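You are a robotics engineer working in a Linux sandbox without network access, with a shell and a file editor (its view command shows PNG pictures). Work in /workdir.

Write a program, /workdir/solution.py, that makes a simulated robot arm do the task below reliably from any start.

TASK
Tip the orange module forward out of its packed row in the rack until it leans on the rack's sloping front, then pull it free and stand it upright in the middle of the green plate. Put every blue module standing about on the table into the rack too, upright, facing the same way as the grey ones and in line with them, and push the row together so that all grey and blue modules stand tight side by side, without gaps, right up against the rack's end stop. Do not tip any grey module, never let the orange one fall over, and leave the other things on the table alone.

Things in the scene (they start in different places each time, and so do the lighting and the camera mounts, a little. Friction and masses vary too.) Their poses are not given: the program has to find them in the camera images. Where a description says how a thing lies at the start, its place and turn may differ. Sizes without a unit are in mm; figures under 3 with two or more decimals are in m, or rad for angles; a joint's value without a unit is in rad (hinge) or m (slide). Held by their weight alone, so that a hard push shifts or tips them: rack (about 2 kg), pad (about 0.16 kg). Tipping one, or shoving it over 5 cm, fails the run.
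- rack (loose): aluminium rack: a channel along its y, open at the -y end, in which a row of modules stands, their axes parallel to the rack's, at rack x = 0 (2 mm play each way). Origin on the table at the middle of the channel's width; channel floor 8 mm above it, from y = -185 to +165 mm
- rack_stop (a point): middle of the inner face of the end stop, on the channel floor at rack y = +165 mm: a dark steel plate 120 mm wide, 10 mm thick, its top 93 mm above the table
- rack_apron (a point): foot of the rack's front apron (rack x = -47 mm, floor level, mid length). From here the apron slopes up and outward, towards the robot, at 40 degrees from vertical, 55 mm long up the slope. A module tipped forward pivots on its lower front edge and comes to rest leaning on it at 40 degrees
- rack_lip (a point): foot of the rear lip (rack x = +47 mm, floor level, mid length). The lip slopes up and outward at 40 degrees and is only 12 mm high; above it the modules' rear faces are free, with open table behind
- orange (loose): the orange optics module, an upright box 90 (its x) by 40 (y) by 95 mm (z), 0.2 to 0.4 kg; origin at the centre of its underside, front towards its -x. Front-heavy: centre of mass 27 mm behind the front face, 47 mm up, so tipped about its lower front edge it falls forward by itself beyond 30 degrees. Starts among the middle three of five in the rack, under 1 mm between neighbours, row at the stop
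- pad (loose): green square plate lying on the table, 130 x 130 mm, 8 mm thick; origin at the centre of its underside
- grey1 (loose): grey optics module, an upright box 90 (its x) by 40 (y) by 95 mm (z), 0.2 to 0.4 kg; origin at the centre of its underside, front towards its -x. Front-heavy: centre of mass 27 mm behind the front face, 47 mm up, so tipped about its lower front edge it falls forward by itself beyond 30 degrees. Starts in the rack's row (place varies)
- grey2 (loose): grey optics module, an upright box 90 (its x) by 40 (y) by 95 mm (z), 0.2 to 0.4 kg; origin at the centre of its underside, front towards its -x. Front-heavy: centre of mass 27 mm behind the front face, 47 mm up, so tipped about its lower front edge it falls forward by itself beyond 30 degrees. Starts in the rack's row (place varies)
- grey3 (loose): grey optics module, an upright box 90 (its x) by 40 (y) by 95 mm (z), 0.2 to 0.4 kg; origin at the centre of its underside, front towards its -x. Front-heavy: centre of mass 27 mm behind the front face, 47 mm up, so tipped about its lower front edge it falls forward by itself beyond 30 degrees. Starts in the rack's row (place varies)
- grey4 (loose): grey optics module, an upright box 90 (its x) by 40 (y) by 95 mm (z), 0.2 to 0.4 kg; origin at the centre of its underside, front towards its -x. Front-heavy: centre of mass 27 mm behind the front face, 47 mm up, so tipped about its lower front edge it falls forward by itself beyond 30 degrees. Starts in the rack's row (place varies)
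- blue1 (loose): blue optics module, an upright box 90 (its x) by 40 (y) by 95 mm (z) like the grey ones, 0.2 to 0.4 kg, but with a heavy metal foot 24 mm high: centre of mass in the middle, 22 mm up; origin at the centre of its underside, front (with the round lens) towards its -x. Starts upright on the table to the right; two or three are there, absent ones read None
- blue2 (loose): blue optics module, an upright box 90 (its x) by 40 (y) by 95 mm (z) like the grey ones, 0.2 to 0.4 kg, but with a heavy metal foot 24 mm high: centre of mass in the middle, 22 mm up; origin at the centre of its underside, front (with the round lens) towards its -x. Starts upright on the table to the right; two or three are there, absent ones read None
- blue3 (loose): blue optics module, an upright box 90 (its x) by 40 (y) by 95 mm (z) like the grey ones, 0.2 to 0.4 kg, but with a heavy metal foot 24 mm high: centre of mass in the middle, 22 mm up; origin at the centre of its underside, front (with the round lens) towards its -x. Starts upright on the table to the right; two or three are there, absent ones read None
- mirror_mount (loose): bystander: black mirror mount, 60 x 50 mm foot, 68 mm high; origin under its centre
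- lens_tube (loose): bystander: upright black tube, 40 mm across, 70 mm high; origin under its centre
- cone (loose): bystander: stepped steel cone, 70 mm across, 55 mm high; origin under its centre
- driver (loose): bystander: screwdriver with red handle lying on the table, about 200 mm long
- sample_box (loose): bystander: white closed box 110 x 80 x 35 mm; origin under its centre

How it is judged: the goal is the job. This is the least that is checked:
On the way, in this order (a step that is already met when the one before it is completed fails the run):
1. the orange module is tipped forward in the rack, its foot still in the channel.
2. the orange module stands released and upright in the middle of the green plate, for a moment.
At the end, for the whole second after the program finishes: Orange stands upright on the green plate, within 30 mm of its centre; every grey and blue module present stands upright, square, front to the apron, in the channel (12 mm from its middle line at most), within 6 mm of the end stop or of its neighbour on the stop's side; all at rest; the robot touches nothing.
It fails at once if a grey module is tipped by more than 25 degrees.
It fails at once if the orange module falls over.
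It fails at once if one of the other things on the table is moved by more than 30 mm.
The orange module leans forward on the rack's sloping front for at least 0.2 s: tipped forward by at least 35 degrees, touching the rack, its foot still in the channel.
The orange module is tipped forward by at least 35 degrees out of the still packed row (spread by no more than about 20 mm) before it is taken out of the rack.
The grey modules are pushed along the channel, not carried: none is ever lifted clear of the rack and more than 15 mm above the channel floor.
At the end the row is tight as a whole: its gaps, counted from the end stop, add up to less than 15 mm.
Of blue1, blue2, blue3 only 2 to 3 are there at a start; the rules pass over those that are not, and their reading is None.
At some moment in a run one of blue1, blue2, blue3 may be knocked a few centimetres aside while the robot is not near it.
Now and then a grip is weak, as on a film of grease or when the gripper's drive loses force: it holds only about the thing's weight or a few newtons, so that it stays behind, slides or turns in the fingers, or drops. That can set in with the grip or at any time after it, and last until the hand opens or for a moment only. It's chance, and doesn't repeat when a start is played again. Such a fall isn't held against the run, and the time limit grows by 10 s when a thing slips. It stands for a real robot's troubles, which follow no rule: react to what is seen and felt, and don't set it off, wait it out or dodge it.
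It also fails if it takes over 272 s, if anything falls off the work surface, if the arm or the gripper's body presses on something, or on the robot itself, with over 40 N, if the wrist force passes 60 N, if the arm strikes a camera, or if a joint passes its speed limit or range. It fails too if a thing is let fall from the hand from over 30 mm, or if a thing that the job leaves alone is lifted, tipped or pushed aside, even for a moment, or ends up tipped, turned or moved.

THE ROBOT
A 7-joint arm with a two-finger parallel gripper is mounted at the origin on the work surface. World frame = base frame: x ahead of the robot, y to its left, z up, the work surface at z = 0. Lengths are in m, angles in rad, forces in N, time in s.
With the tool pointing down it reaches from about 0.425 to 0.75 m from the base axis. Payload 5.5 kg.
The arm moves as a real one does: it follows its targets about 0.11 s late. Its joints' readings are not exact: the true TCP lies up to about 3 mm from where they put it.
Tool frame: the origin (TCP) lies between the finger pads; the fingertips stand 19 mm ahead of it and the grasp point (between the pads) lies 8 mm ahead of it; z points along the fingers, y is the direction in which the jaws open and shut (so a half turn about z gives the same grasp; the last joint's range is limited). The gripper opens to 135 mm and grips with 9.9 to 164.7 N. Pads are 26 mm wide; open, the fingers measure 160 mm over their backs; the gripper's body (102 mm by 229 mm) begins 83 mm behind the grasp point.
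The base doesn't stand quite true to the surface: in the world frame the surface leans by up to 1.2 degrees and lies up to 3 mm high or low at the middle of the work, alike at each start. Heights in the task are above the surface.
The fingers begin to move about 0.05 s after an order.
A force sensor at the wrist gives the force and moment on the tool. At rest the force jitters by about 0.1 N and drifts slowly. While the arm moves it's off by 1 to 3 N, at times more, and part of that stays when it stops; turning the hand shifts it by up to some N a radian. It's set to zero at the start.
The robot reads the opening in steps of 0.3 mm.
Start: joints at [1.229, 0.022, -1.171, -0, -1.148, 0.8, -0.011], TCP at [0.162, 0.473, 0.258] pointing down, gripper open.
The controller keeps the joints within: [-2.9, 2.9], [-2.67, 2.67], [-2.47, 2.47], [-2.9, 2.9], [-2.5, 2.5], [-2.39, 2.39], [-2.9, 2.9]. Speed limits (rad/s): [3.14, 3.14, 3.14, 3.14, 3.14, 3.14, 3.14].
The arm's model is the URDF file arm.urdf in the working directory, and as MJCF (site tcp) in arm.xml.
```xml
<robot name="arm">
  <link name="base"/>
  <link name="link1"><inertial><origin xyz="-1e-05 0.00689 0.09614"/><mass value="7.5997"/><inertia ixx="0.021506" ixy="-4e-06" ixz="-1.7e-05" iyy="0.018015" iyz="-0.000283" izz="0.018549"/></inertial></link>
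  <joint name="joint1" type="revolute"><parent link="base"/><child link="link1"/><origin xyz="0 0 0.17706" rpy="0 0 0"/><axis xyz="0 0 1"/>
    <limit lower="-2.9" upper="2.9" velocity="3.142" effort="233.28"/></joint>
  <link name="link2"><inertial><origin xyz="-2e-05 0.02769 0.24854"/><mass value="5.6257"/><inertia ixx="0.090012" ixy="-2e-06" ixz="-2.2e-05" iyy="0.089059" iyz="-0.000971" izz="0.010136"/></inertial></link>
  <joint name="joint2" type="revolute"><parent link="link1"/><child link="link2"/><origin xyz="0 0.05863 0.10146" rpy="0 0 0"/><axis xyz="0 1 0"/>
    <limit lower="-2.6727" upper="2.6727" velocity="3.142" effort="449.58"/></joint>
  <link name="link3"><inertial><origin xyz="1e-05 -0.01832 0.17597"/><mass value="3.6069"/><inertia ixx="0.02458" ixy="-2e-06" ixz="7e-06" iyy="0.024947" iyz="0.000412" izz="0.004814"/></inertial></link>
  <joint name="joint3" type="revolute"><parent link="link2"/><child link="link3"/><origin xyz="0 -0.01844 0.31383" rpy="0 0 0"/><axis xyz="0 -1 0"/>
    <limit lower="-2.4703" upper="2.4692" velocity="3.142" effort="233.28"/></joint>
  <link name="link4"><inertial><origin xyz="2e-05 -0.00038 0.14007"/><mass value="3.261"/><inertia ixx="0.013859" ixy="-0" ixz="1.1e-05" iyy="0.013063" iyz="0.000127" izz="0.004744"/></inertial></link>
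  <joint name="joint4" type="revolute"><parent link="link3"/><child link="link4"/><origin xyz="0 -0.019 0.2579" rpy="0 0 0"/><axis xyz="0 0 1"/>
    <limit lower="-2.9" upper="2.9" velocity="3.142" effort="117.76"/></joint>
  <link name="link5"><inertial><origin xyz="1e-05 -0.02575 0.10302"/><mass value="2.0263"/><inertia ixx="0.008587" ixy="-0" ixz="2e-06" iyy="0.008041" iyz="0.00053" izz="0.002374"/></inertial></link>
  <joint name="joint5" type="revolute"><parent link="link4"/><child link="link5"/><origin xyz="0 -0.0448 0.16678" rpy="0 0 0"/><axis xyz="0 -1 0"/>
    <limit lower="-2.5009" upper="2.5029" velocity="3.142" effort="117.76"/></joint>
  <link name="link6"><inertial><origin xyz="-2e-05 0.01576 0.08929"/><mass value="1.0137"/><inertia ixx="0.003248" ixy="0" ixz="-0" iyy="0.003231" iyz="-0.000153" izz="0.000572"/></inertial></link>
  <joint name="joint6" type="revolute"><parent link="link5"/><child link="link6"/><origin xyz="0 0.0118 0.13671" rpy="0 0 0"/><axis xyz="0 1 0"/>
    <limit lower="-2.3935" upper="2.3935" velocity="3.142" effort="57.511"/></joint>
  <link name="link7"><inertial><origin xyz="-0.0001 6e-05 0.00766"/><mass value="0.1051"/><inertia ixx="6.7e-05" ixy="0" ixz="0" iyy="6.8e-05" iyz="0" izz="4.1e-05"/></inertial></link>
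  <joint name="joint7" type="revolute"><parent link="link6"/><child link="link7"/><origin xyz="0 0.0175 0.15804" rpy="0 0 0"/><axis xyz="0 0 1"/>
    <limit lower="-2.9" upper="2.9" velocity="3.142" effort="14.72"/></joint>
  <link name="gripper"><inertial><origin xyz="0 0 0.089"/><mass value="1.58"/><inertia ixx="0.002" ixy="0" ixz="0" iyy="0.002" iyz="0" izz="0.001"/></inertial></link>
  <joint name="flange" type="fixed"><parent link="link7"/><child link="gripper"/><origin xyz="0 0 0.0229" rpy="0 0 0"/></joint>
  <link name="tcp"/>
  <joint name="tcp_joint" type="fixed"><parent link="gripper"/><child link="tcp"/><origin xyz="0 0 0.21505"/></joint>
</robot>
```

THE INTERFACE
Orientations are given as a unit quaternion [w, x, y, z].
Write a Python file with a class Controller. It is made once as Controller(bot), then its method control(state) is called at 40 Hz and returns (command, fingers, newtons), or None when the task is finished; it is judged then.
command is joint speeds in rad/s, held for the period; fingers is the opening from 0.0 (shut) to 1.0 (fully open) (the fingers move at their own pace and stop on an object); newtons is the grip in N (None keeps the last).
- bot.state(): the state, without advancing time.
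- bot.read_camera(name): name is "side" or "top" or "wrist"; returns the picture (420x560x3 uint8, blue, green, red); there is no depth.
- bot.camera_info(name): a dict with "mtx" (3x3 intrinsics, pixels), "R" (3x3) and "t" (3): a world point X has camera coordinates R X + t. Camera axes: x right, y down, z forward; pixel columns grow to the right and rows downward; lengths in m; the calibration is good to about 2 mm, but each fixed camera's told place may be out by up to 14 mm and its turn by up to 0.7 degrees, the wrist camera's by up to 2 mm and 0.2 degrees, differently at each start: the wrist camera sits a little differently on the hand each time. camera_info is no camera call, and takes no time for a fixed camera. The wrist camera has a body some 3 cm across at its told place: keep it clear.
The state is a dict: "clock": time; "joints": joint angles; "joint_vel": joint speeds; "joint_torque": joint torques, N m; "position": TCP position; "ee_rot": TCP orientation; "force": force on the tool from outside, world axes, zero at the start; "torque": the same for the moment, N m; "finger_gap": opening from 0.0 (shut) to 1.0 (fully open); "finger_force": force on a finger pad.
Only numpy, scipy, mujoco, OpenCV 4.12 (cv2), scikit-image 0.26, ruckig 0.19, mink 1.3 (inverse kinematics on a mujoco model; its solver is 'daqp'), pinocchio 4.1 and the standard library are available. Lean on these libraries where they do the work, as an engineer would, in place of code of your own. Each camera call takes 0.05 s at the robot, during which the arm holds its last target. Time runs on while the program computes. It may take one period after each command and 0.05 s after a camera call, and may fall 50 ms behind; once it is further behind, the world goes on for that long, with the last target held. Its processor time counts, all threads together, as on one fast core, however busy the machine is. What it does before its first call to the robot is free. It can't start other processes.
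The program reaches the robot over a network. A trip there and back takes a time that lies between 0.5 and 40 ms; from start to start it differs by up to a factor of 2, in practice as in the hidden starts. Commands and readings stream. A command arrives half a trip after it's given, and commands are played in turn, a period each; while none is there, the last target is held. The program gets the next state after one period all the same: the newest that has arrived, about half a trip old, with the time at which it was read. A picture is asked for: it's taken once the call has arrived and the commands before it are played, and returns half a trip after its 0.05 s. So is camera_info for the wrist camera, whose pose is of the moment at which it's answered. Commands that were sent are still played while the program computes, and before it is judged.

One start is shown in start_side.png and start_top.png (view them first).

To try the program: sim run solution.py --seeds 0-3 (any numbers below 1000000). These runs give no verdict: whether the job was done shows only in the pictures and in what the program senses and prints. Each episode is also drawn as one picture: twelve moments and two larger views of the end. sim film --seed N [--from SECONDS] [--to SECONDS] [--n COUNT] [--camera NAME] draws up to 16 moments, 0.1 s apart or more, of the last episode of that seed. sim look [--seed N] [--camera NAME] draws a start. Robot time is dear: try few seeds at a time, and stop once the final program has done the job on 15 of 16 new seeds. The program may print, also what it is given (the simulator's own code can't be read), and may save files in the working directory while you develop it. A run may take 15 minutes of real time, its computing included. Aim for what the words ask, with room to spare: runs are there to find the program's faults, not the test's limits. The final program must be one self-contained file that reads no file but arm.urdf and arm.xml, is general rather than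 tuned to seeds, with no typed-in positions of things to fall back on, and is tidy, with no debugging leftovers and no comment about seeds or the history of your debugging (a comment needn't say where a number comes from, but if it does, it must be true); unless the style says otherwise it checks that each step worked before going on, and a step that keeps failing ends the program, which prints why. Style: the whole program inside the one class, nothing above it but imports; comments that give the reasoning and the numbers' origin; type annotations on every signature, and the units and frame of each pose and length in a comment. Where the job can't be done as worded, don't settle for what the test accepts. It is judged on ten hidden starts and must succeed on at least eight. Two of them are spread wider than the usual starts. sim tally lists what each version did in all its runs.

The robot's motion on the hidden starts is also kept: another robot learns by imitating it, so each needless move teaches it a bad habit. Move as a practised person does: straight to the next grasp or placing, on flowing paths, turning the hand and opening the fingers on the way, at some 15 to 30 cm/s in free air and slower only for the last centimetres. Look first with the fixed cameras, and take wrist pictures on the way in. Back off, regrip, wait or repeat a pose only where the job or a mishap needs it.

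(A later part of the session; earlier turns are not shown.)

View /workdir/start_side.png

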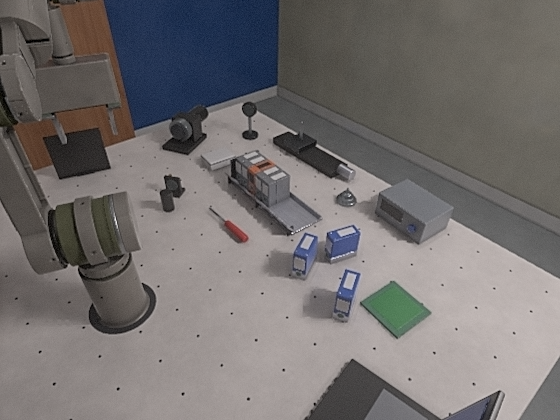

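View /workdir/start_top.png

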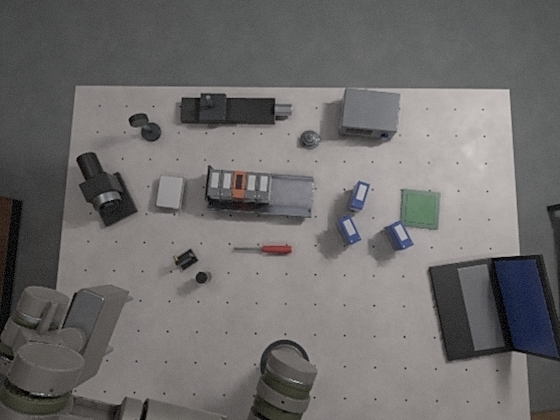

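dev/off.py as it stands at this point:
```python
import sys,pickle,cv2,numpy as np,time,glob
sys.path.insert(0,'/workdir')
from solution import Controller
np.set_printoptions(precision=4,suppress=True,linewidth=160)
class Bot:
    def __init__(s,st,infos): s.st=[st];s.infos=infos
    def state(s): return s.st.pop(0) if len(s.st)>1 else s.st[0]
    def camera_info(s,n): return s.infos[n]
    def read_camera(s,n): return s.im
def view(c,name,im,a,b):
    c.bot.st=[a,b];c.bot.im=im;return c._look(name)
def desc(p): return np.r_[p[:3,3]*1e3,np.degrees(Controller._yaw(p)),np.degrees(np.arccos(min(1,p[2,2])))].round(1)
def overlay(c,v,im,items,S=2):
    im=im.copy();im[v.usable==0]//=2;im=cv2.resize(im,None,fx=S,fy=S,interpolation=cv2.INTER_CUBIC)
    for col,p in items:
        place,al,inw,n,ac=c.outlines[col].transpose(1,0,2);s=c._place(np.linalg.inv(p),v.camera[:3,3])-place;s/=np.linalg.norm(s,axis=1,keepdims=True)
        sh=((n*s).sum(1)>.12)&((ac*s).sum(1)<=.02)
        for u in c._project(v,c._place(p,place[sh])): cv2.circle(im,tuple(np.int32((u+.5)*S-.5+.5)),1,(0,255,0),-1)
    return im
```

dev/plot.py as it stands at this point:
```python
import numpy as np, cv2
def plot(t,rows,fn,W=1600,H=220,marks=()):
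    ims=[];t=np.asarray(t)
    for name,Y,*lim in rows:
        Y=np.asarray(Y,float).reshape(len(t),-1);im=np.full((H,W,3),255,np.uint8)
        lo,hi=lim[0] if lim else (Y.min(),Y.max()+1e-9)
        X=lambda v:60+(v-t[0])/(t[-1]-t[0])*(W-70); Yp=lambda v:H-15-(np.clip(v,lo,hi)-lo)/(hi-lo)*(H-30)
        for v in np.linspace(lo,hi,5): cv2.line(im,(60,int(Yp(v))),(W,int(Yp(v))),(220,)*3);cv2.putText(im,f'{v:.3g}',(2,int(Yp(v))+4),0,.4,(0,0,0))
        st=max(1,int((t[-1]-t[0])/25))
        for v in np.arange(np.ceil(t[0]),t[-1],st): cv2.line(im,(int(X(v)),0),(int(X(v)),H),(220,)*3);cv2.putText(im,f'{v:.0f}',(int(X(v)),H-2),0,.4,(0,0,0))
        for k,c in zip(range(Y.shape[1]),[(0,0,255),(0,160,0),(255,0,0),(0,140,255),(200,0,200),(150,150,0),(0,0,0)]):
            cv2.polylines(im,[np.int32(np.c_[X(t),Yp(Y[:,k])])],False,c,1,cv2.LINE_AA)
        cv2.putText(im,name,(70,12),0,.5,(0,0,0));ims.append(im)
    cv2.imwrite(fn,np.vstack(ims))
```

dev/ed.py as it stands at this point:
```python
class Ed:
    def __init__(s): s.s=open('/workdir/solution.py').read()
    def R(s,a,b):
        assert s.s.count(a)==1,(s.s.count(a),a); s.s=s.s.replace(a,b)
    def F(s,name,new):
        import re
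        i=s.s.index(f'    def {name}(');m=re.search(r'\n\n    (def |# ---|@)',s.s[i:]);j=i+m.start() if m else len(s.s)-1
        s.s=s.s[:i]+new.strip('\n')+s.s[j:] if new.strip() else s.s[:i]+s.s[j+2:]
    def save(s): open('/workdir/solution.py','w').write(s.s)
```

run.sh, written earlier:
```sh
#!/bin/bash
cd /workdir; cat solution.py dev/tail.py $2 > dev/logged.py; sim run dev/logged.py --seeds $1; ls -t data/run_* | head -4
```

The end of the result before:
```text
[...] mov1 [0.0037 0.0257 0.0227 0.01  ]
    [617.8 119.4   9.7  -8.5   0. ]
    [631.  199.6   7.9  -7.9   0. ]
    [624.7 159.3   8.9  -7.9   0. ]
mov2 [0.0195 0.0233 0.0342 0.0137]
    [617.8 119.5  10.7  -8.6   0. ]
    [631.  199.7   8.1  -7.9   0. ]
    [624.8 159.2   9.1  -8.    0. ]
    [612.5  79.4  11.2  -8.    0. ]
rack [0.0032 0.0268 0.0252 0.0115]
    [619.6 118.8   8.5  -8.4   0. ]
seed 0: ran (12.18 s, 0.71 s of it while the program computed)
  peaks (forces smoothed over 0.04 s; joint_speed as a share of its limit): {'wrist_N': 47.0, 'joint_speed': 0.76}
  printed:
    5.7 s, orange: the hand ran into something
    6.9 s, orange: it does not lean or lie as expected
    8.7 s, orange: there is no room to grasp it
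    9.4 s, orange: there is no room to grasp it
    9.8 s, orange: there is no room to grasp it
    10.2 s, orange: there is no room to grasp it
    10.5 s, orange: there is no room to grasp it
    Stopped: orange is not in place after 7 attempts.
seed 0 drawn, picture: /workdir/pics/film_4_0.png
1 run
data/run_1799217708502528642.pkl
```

```bash
cd /workdir; cat > dev/show.py <<'E'
from off import *
from plot import plot
def load(f):
    out=[];fh=open(f,'rb')
    while True:
        try: out.append(pickle.load(fh))
        except Exception: return out
def mk(L):
    infos={x[1]:x[2] for x in L if x[0]=='info'};st=[x[1] for x in L if x[0]=='init'][0]
    return Controller(Bot(st,infos))
def restore(c,x):
    w=x[6];c.modules={k:v.copy() for k,v in w['modules'].items()};c.row=None if w['row'] is None else w['row'].copy();c.in_hand=w['in_hand'].copy();c.plate=w['plate'].copy();c.end=w['end'];c.top_shift=w['top_shift']
    return view(c,x[1],x[2],x[3],x[4])
def files(): return sorted(glob.glob('/workdir/data/run_*'))
if __name__=='__main__':
    f=files()[int(sys.argv[1])];L=load(f);c=mk(L)
    t0,t1=(float(sys.argv[2]),float(sys.argv[3])) if len(sys.argv)>3 else (0,999)
    T=[x for x in L if x[0]=='tick' and t0<=x[1]['clock']<=t1];t=np.array([x[1]['clock'] for x in T]);g=lambda k:np.array([x[1][k] for x in T])
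    last=None
    for x in T:
        ph=x[3].replace('/_until','').replace('/_tick','')
        if ph!=last or x[4]>.07: print(f"{x[1]['clock']:.2f}",ph,(x[2]*[1e3,1e3,1e3,57.3,57.3]).round(1),x[1]['force'].round(1),f"cpu {x[4]*1e3:.0f}");last=ph
    v=np.r_[0,np.linalg.norm(np.diff(g('position'),axis=0),axis=1)/np.maximum(np.diff(t),1e-3)]
    plot(t,[('F',g('force'),(-20,20)),('P',g('position')),('gap mm, finger N',np.c_[g('finger_gap')*135,g('finger_force')]),('v',v,(0,.4)),('q',g('joints'))],'dev/a.png',H=200)
    ims=[];cur=None
    for x in L:
        if x[0]=='pic': cur=[x,[]];ims.append(cur)
        if x[0]=='fit': cur[1].append(x)
    out=[]
    for x,fits in ims:
        if not t0<=x[4]['clock']<=t1: continue
        v=restore(c,x);best=max([f[3][1] for f in fits],default=0)
        im=overlay(c,v,x[2],[(f[1],f[3][0]) for f in fits if f[3][1]>=min(best,.7)],1)
        cv2.putText(im,f"{x[4]['clock']:.1f} {x[5]} "+' '.join(f'{f[3][1]:.2f}' for f in fits[:8]),(3,410),0,.5,(0,255,255));out.append(im)
    while len(out)%4: out.append(out[0]*0)
    cv2.imwrite('dev/b.png',np.vstack([np.hstack(out[i:i+4]) for i in range(0,min(len(out),20),4)]))
E
python dev/show.py -1
```

View /workdir/dev/a.png

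View /workdir/dev/b.png

```text
0.02 _fetch/_tip/_travel [161.2 475.4 251.5  71.1  -0.6] [ 0.1  0.  -0. ] cpu 271
2.71 _fetch/_tip/_swoop/_go [688.3 117.7 220.4  -2.4  -0. ] [ 1.3 -0.3 -1.4] cpu 74
3.78 _fetch/_tip/_go [684.2 110.1 104.3  -8.2   0. ] [ 0.9 -1.5  0.1] cpu 1
3.98 _fetch/_tip [678.8 110.9 101.3  -8.2   0. ] [ 0.7 -0.6 -0.3] cpu 2
5.36 _fetch/_tip/_go [524.6 133.  138.6  -8.2  18.2] [ 0.7 -0.7  0.7] cpu 0
5.68 _back_off/_withdraw/_go [592.3 128.6 146.3  -8.3  18.1] [15.9  0.4  6.6] cpu 2
6.13 _fetch/_enter_slanted/_go [577.9 130.7 190.9  -8.3  18.1] [ 0.2 -1.6 -0.4] cpu 10
6.93 _back_off [509.1 135.2 131.2  -8.2  39.9] [-0.7 -0.8  0.1] cpu 31
7.12 _back_off/_withdraw/_go [508.9 135.3 131.   -8.2  40. ] [ 0.2 -0.2  1.2] cpu 1
7.57 _fetch/_search/_travel [479.  139.5 167.   -8.2  40. ] [ 1.2 -0.4 -0.9] cpu 2
8.69 _fetch/_search/_travel [628.  124.9 230.   11.2   0. ] [ 1.6 -1.  -0.1] cpu 701
9.39 _fetch/_search/_travel [642.4 125.5 230.   11.1   0. ] [ 0.6 -0.6 -0.2] cpu 675
9.82 _fetch/_search/_travel [641. 125. 230.  11.   0.] [ 1.  -1.  -0.1] cpu 796
10.18 _fetch/_search/_travel [641.2 125.2 230.   11.    0. ] [ 0.9 -0.3  0.1] cpu 556
10.47 _rest [641.1 125.1 230.   11.    0. ] [ 1.1 -0.3  0.1] cpu 478
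10.86  [641.1 125.1 230.   11.    0. ] [ 0.9 -0.5  0.1] cpu 0
```

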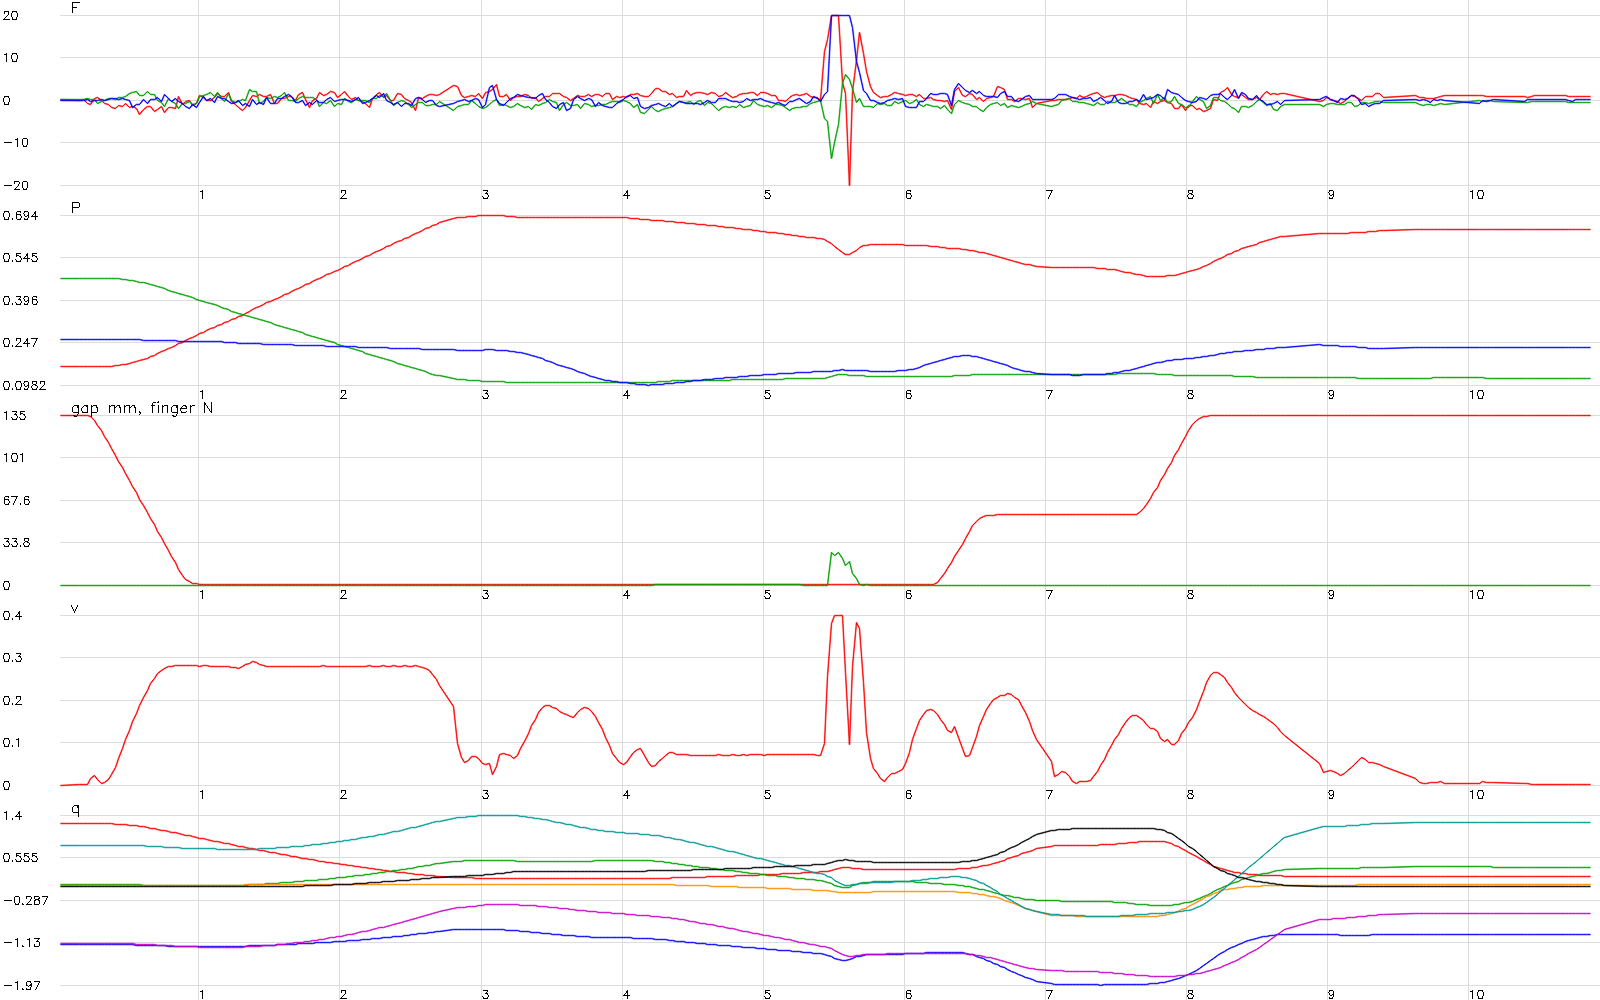

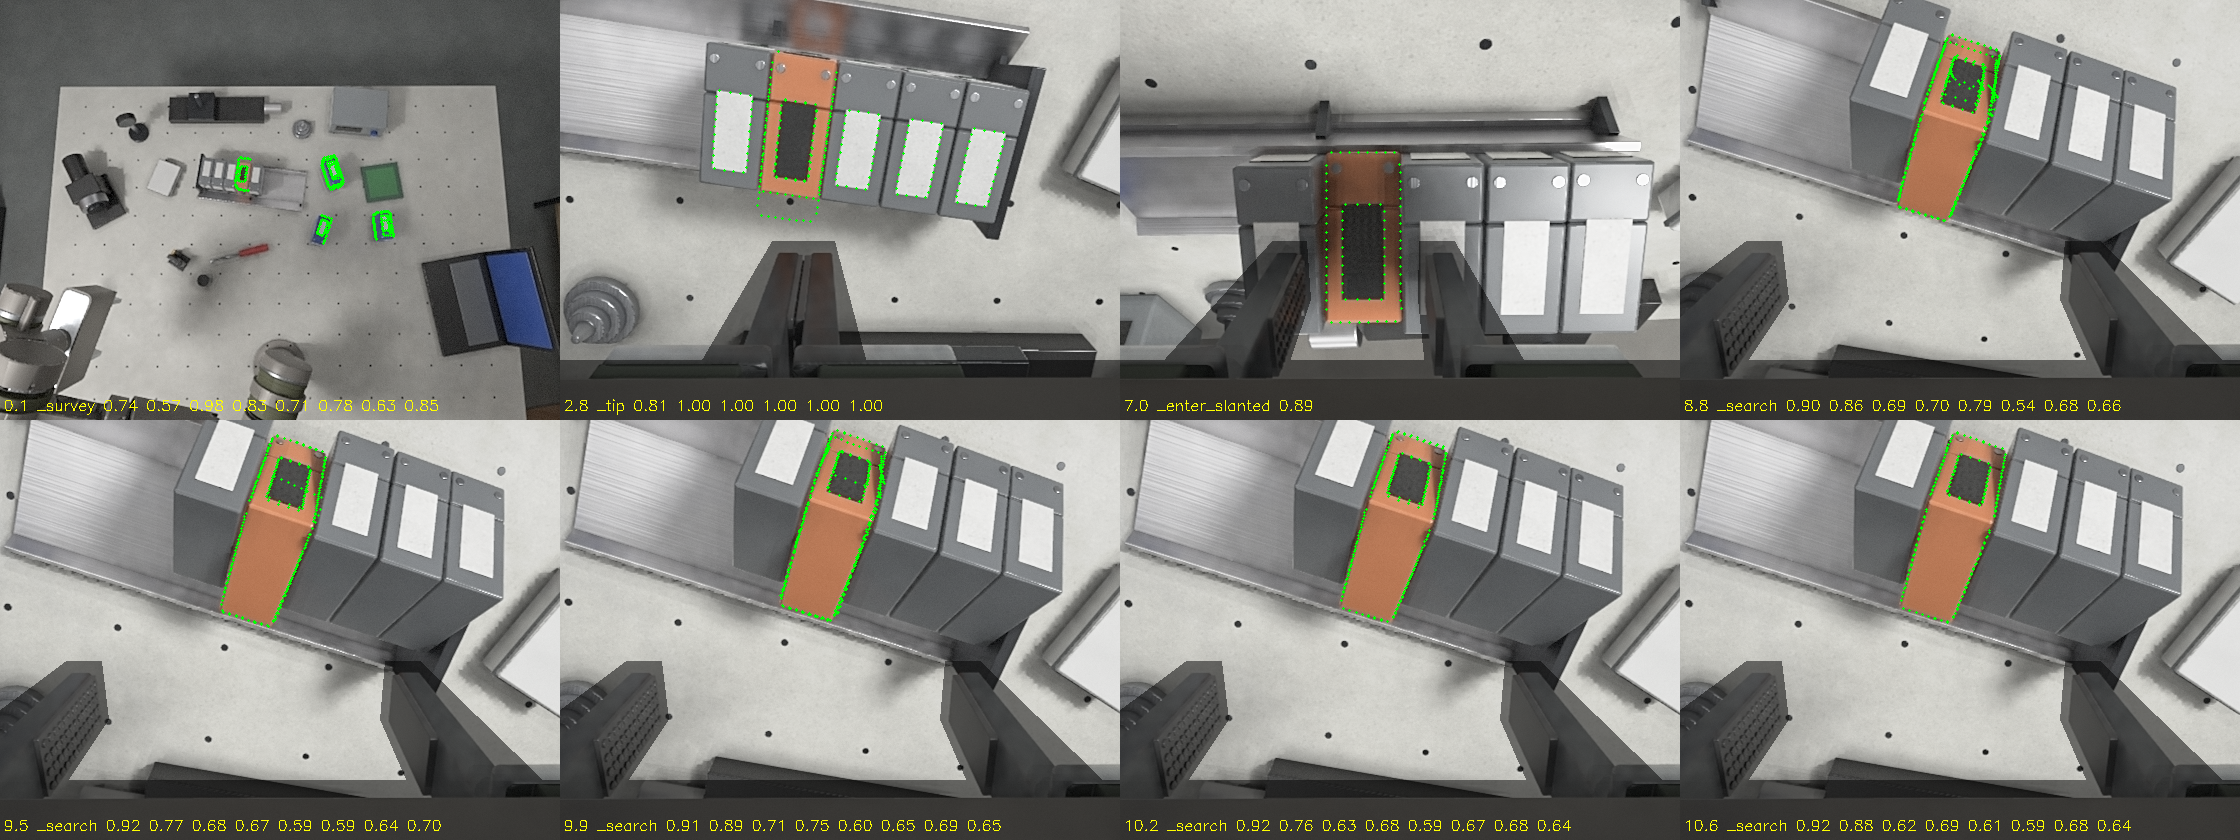

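```bash
cd /workdir; cat > dev/e2.py <<'E'
from ed import Ed
e=Ed();R=e.R;F=e.F
F('_tip','''
    def _tip(self) -> Iterator[None]:
        """Pushes the orange module's rear with shut fingers until it falls on the apron."""
        above = self._finger(self.modules["orange"], 0.008, 0.072, 0.0)
        above[2] = self.HOVER + 0.03  # from here the camera takes in the whole row
        yield from self._travel(above, 0.0, lead=0.28)
        self._read_row(self._look("wrist"))
        module = self.modules["orange"]
        yield from self._swoop(self._finger(module, 0.008, 0.072, 0.0), grace=0.55, lead=0.25)
        yield from self._go(self._finger(module, 0.0, 0.072, 0.0), 0.04, lead=0.22)
        # The finger follows the rear face round the pivot, creeping up it so that friction
        # helps the tipping. Past 30 degrees the module falls; 37 frees a pinched one too.
        self._start(lambda s: self._finger(module, 0.0, 0.072 + 0.008 * s, np.radians(37) * s), 0.08)
        self.modules["orange"] = self._tipped(module, self.LEAN)
        yield from self._until(0.2)
        yield from self._go(self._finger(module, 0.0, self.SIZE[2] + 0.022, self.LEAN), lead=0.3)

    def _finger(self, module: np.ndarray, gap: float, height: float, angle: float) -> np.ndarray:
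        """The hand whose fingertips' edge is gap (m) behind a module's rear face, height (m)
        up it, once the module is tipped by angle. The hand leans half as far, so that
        only this edge touches."""
        hand = np.r_[0, 0, 0, self._yaw(module), angle / 2]
        edge = self._tool_at(hand)[:3, :3] @ [0.013, 0, self.TIP]  # pads are 26 mm wide
        hand[:3] = self._place(self._tipped(module, angle), [self.SIZE[0] / 2 + gap, 0, height]) - edge
        return hand
''')
F('_swoop','''
    def _swoop(self, hand: np.ndarray, grace: float, lead: float) -> Iterator[None]:
        """Down to a hand from roughly above it. The sideways correction is over by the
        time, grace (s) into the descent, that the hand or its load is among the modules."""
        yield from self._go(np.r_[hand[:2], self.goal[2], hand[3:]], lead=grace)
        yield from self._go(hand, 0.22, lead)
''')
R("self._swoop(grasp.hand)","self._swoop(grasp.hand, grace=0.45, lead=0.05)")
R("self._swoop(self._holding(spot, 0.005), lead=0.05)","self._swoop(self._holding(spot, 0.005), grace=0.35, lead=0.05)")
R("self._swoop(self._holding(self._slot(end - behind), afloat), 0.1)","self._swoop(self._holding(self._slot(end - behind), afloat), grace=0.35, lead=0.1)")
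e.save()
E
python dev/e2.py; dev/run.sh 0;  python dev/show.py -1
```

View /workdir/dev/a.png

View /workdir/dev/b.png

```text
seed 0: ran (60.23 s, 0.54 s of it while the program computed)
  peaks (forces smoothed over 0.04 s; joint_speed as a share of its limit): {'wrist_N': 18.5, 'joint_speed': 0.61}
  printed:
    orange leans by 42 degrees
    orange stands 1 mm off the plate's centre
    blue1 has slipped by 22 mm in the fingers
    blue1 stands -10.9 mm short of its place, stop felt: True
    blue3 has slipped by 18 mm in the fingers
    blue3 stands -6.4 mm short of its place, stop felt: False
    30.1 s, blue3: the row is not tight yet
    35.7 s, blue3: it is not between the fingers
    41.1 s, blue3: the hand ran into something
    41.9 s, blue3: it is not standing where it was last seen
    blue3 stands 31.3 mm short of its place, stop felt: False
    50.4 s, blue3: it does not stand square in the channel
    55.8 s, blue3: the hand ran into something
    57.9 s, blue3: the hand ran into something
    Stopped: blue3 is not in place after 7 attempts.
seed 0 drawn, picture: /workdir/pics/film_5_0.png
1 run
data/run_1799217805134623162.pkl
data/run_1799217708502528642.pkl
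0.02 _fetch/_tip/_travel [161.2 475.4 251.5  71.1  -0.6] [ 0.1  0.  -0. ] cpu 207
2.69 _fetch/_tip/_swoop/_go [685.8 119.4 220.5  -2.1  -0. ] [ 0.7 -1.2 -0.5] cpu 77
3.49 _fetch/_tip/_go [683.9 110.1 110.6  -8.3   0. ] [ 0.9 -0.  -0.3] cpu 0
3.67 _fetch/_tip [679.6 110.8 101.6  -8.3   0. ] [ 0.7 -0.9 -1.6] cpu 3
4.84 _fetch/_tip/_go [607.8 121.2 149.6  -8.3  17.7] [ 0.8 -1.2  0.3] cpu 2
5.19 _fetch/_enter_slanted/_go [584.  124.6 170.1  -8.3  19.5] [ 0.7 -2.5 -0.6] cpu 7
6.85 _fetch/_grip/_wait [542.3 127.5  83.   -8.3  40. ] [ 1.8 -1.   0.4] cpu 0
7.20 _stand/_lift/_go [542.3 127.5  83.1  -8.3  40. ] [0.1 0.8 2.7] cpu 0
7.92 _stand/_go [504.  133.1 165.7  -8.3  40. ] [-0.3  0.8 -2.1] cpu 1
9.95 _stand/_swoop/_go [ 589.6 -349.6  204.9    6.6   -1.2] [ 0.4 -0.7 -4.1] cpu 30
10.97 _stand/_feel [ 601.8 -363.7   95.1    7.    -3.1] [ 0.7 -1.1 -4.1] cpu 0
12.40 _stand/_release/_wait [ 601.8 -363.7   87.     7.    -3.1] [-0.8 -0.3  0.4] cpu 2
12.60 _stand/_withdraw/_go [ 601.8 -363.7   87.     7.    -3.1] [ 1.  -0.5  0.3] cpu 31
13.05 _fetch/_sight/_travel [ 601.8 -363.7  124.9    7.    -3.1] [ 0.7 -1.  -1. ] cpu 13
14.43 _fetch/_swoop/_go [ 453.1 -342.9  188.8  -80.9   -0.1] [-0.9 -1.9 -0.7] cpu 41
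15.45 _fetch/_grip/_wait [ 456.3 -345.4   66.3  -84.1    0. ] [ 0.4 -1.2 -0.7] cpu 2
15.80 _seat/_lift/_go [ 456.3 -345.4   66.3  -84.1    0. ] [ 0.9 -1.1 10.4] cpu 2
16.35 _seat/_go [ 456.3 -345.4  153.2  -84.1    0. ] [-0.3 -2.8 -3.5] cpu 2
18.00 _seat/_swoop/_go [599.6  13.8 199.4 -97.7   0. ] [-1.4 -0.1 -3.3] cpu 41
18.95 _seat/_go [604.8  23.8  82.1 -98.3   0.3] [-0.2 -1.3 -4.5] cpu 156
20.21 _seat/_feel [612.9  79.6  78.6 -98.3 -13.2] [-1.4 -7.3 -3.9] cpu 2
21.43 _seat/_release/_wait [612.8  79.   77.2 -98.3 -13.2] [ -0.2 -10.8   5.1] cpu 0
21.63 _seat/_withdraw/_go [612.8  79.   77.2 -98.3 -13.2] [-0.  -1.4 -0.5] cpu 166
22.28 _fetch/_sight/_travel [610.9  65.8 136.6 -98.3 -13.2] [-0.5 -1.9  0.2] cpu 8
23.38 _fetch/_swoop/_go [ 628.5 -164.8  188.1  -74.6   -0.8] [ 0.  -2.7  0.3] cpu 49
24.41 _fetch/_grip/_wait [ 633.9 -181.4   66.   -71.5    0. ] [-0.2 -1.9 -0.9] cpu 0
24.76 _seat/_lift/_go [ 633.9 -181.4   66.   -71.5    0. ] [ 1.3  1.2 18.1] cpu 2
25.31 _seat/_go [ 633.9 -181.4  152.9  -71.5    0. ] [ 0.1 -2.2 -3.5] cpu 2
26.31 _seat/_swoop/_go [608.7  20.9 199.1 -96.5  -0. ] [-0.1 -1.1 -3.8] cpu 41
27.29 _seat/_go [608.8  39.7  78.  -98.3  -0.5] [ 0.  -1.8 -5.9] cpu 169
28.19 _seat/_feel [610.   52.   78.7 -98.3 -10.9] [ -1.3 -10.4  -4.5] cpu 0
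29.89 _seat/_release/_wait [611.3  60.9  76.7 -98.3 -10.9] [  0.3 -10.4   1.4] cpu 0
30.09 _back_off/_withdraw/_go [611.3  60.9  76.7 -98.3 -10.9] [-0.1 -2.1  0.1] cpu 23
30.74 _fetch/_sight/_travel [609.7  50.1 136.6 -98.3 -10.9] [-1.4 -0.6  0.3] cpu 1
31.07 _fetch/_swoop/_go [611.   56.  178.4 -98.3  -4.1] [-1.3 -2.7 -0.3] cpu 77
32.08 _fetch/_grip/_wait [611.9  60.7  76.  -98.3   0. ] [ 0.4 -1.6 -0. ] cpu 0
32.42 _seat/_go [611.9  60.7  76.  -98.3   0. ] [-0.1 -1.7 10.6] cpu 0
32.92 _seat/_feel [609.7  46.4  82.2 -98.3   0. ] [-0.2 -1.2  4.6] cpu 0
35.52 _seat/_release/_wait [609.3  55.5  74.2 -98.3   0. ] [-0.5 -5.   9. ] cpu 0
35.73 _back_off/_withdraw/_go [609.3  55.5  74.2 -98.3   0. ] [ 0.  -1.8 -0. ] cpu 138
36.23 _fetch/_search/_travel [609.3  55.5 123.8 -98.3   0. ] [-1.4 -2.4 -2.2] cpu 0
38.02 _fetch/_sight/_travel [630.4  51.5 230.    4.7   0. ] [0.1 0.1 0.5] cpu 551
39.74 _fetch/_swoop/_go [613.6  57.9 191.7 -94.    0. ] [-0.2 -2.7 -0.3] cpu 65
40.75 _fetch/_grip/_wait [611.1  54.8  74.9 -98.7   0. ] [-0.  -2.2 -0.3] cpu 2
41.15 _back_off/_withdraw/_go [610.2  52.2  75.6 -98.9   0.1] [ 1.5 -4.5 15.2] cpu 0
41.58 _fetch/_sight/_travel [610.2  52.2 125.  -98.9   0.1] [-0.2 -2.6 -4.2] cpu 5
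41.88 _back_off [610.8  53.8 178.3 -98.8   0. ] [-0.9 -2.2 -2.2] cpu 41
42.25 _fetch/_search/_travel [611.1  54.8 190.  -98.7   0. ] [ 0.7 -2.3  0.7] cpu 1
44.08 _fetch/_sight/_travel [631.   56.6 230.    5.1   0. ] [ 0.7 -1.2  0. ] cpu 704
45.85 _fetch/_swoop/_go [612.1  57.6 191.6 -95.6   0. ] [ 0.9 -2.6 -0.3] cpu 66
46.85 _fetch/_grip/_wait [609.4  53.7  75.4 -99.7   0. ] [ 0.5 -1.3 -0.6] cpu 2
47.20 _seat/_go [609.4  53.7  75.4 -99.7   0. ] [-0.4  0.2 13.5] cpu 3
47.60 _seat/_feel [609.7  46.4  82.2 -98.3   0. ] [ 0.1 -2.6 -3.2] cpu 1
50.20 _seat/_release/_wait [608.7  55.6  74.2 -98.3   0. ] [-1.6 -1.8 -2.5] cpu 3
50.40 _back_off/_withdraw/_go [608.7  55.6  74.2 -98.3   0. ] [ 0.6 -1.7 -0.2] cpu 108
50.90 _fetch/_search/_travel [608.7  55.6 123.8 -98.3   0. ] [-2.2 -1.7 -1.6] cpu 2
52.67 _fetch/_sight/_travel [626.   20.  230.    1.8   0. ] [ 1.4 -0.6 -0.8] cpu 702
54.41 _fetch/_swoop/_go [614.5  56.1 191.6 -94.6   0. ] [ 0.7 -1.3  0.6] cpu 67
55.41 _fetch/_grip/_wait [610.9  53.8  75.1 -98.2   0. ] [ 0.5 -2.4  0.5] cpu 0
55.81 _back_off/_withdraw/_go [610.2  52.3  77.7 -98.3  -0. ] [ 0.4 -2.  -0.8] cpu 3
56.23 _fetch/_sight/_travel [610.2  52.3 126.7 -98.3  -0. ] [-0.4 -2.3 -5.5] cpu 6
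56.53 _fetch/_swoop/_go [610.6  53.2 178.4 -98.2  -0. ] [ 0.  -2.1 -0.2] cpu 68
57.53 _fetch/_grip/_wait [ 608.4   48.6   75.5 -100.5    0. ] [ 0.1 -2.2  0.4] cpu 2
57.93 _back_off/_withdraw/_go [ 607.6   49.4   77.2 -100.4   -0. ] [ 0.9 -1.7  0.1] cpu 0
58.36 _rest [ 607.6   49.4  126.3 -100.4   -0. ] [-0.3 -0.9 -3.6] cpu 2
58.91  [ 607.6   49.4  160.  -100.4   -0. ] [ 1.1 -1.6  1.4] cpu 0
```

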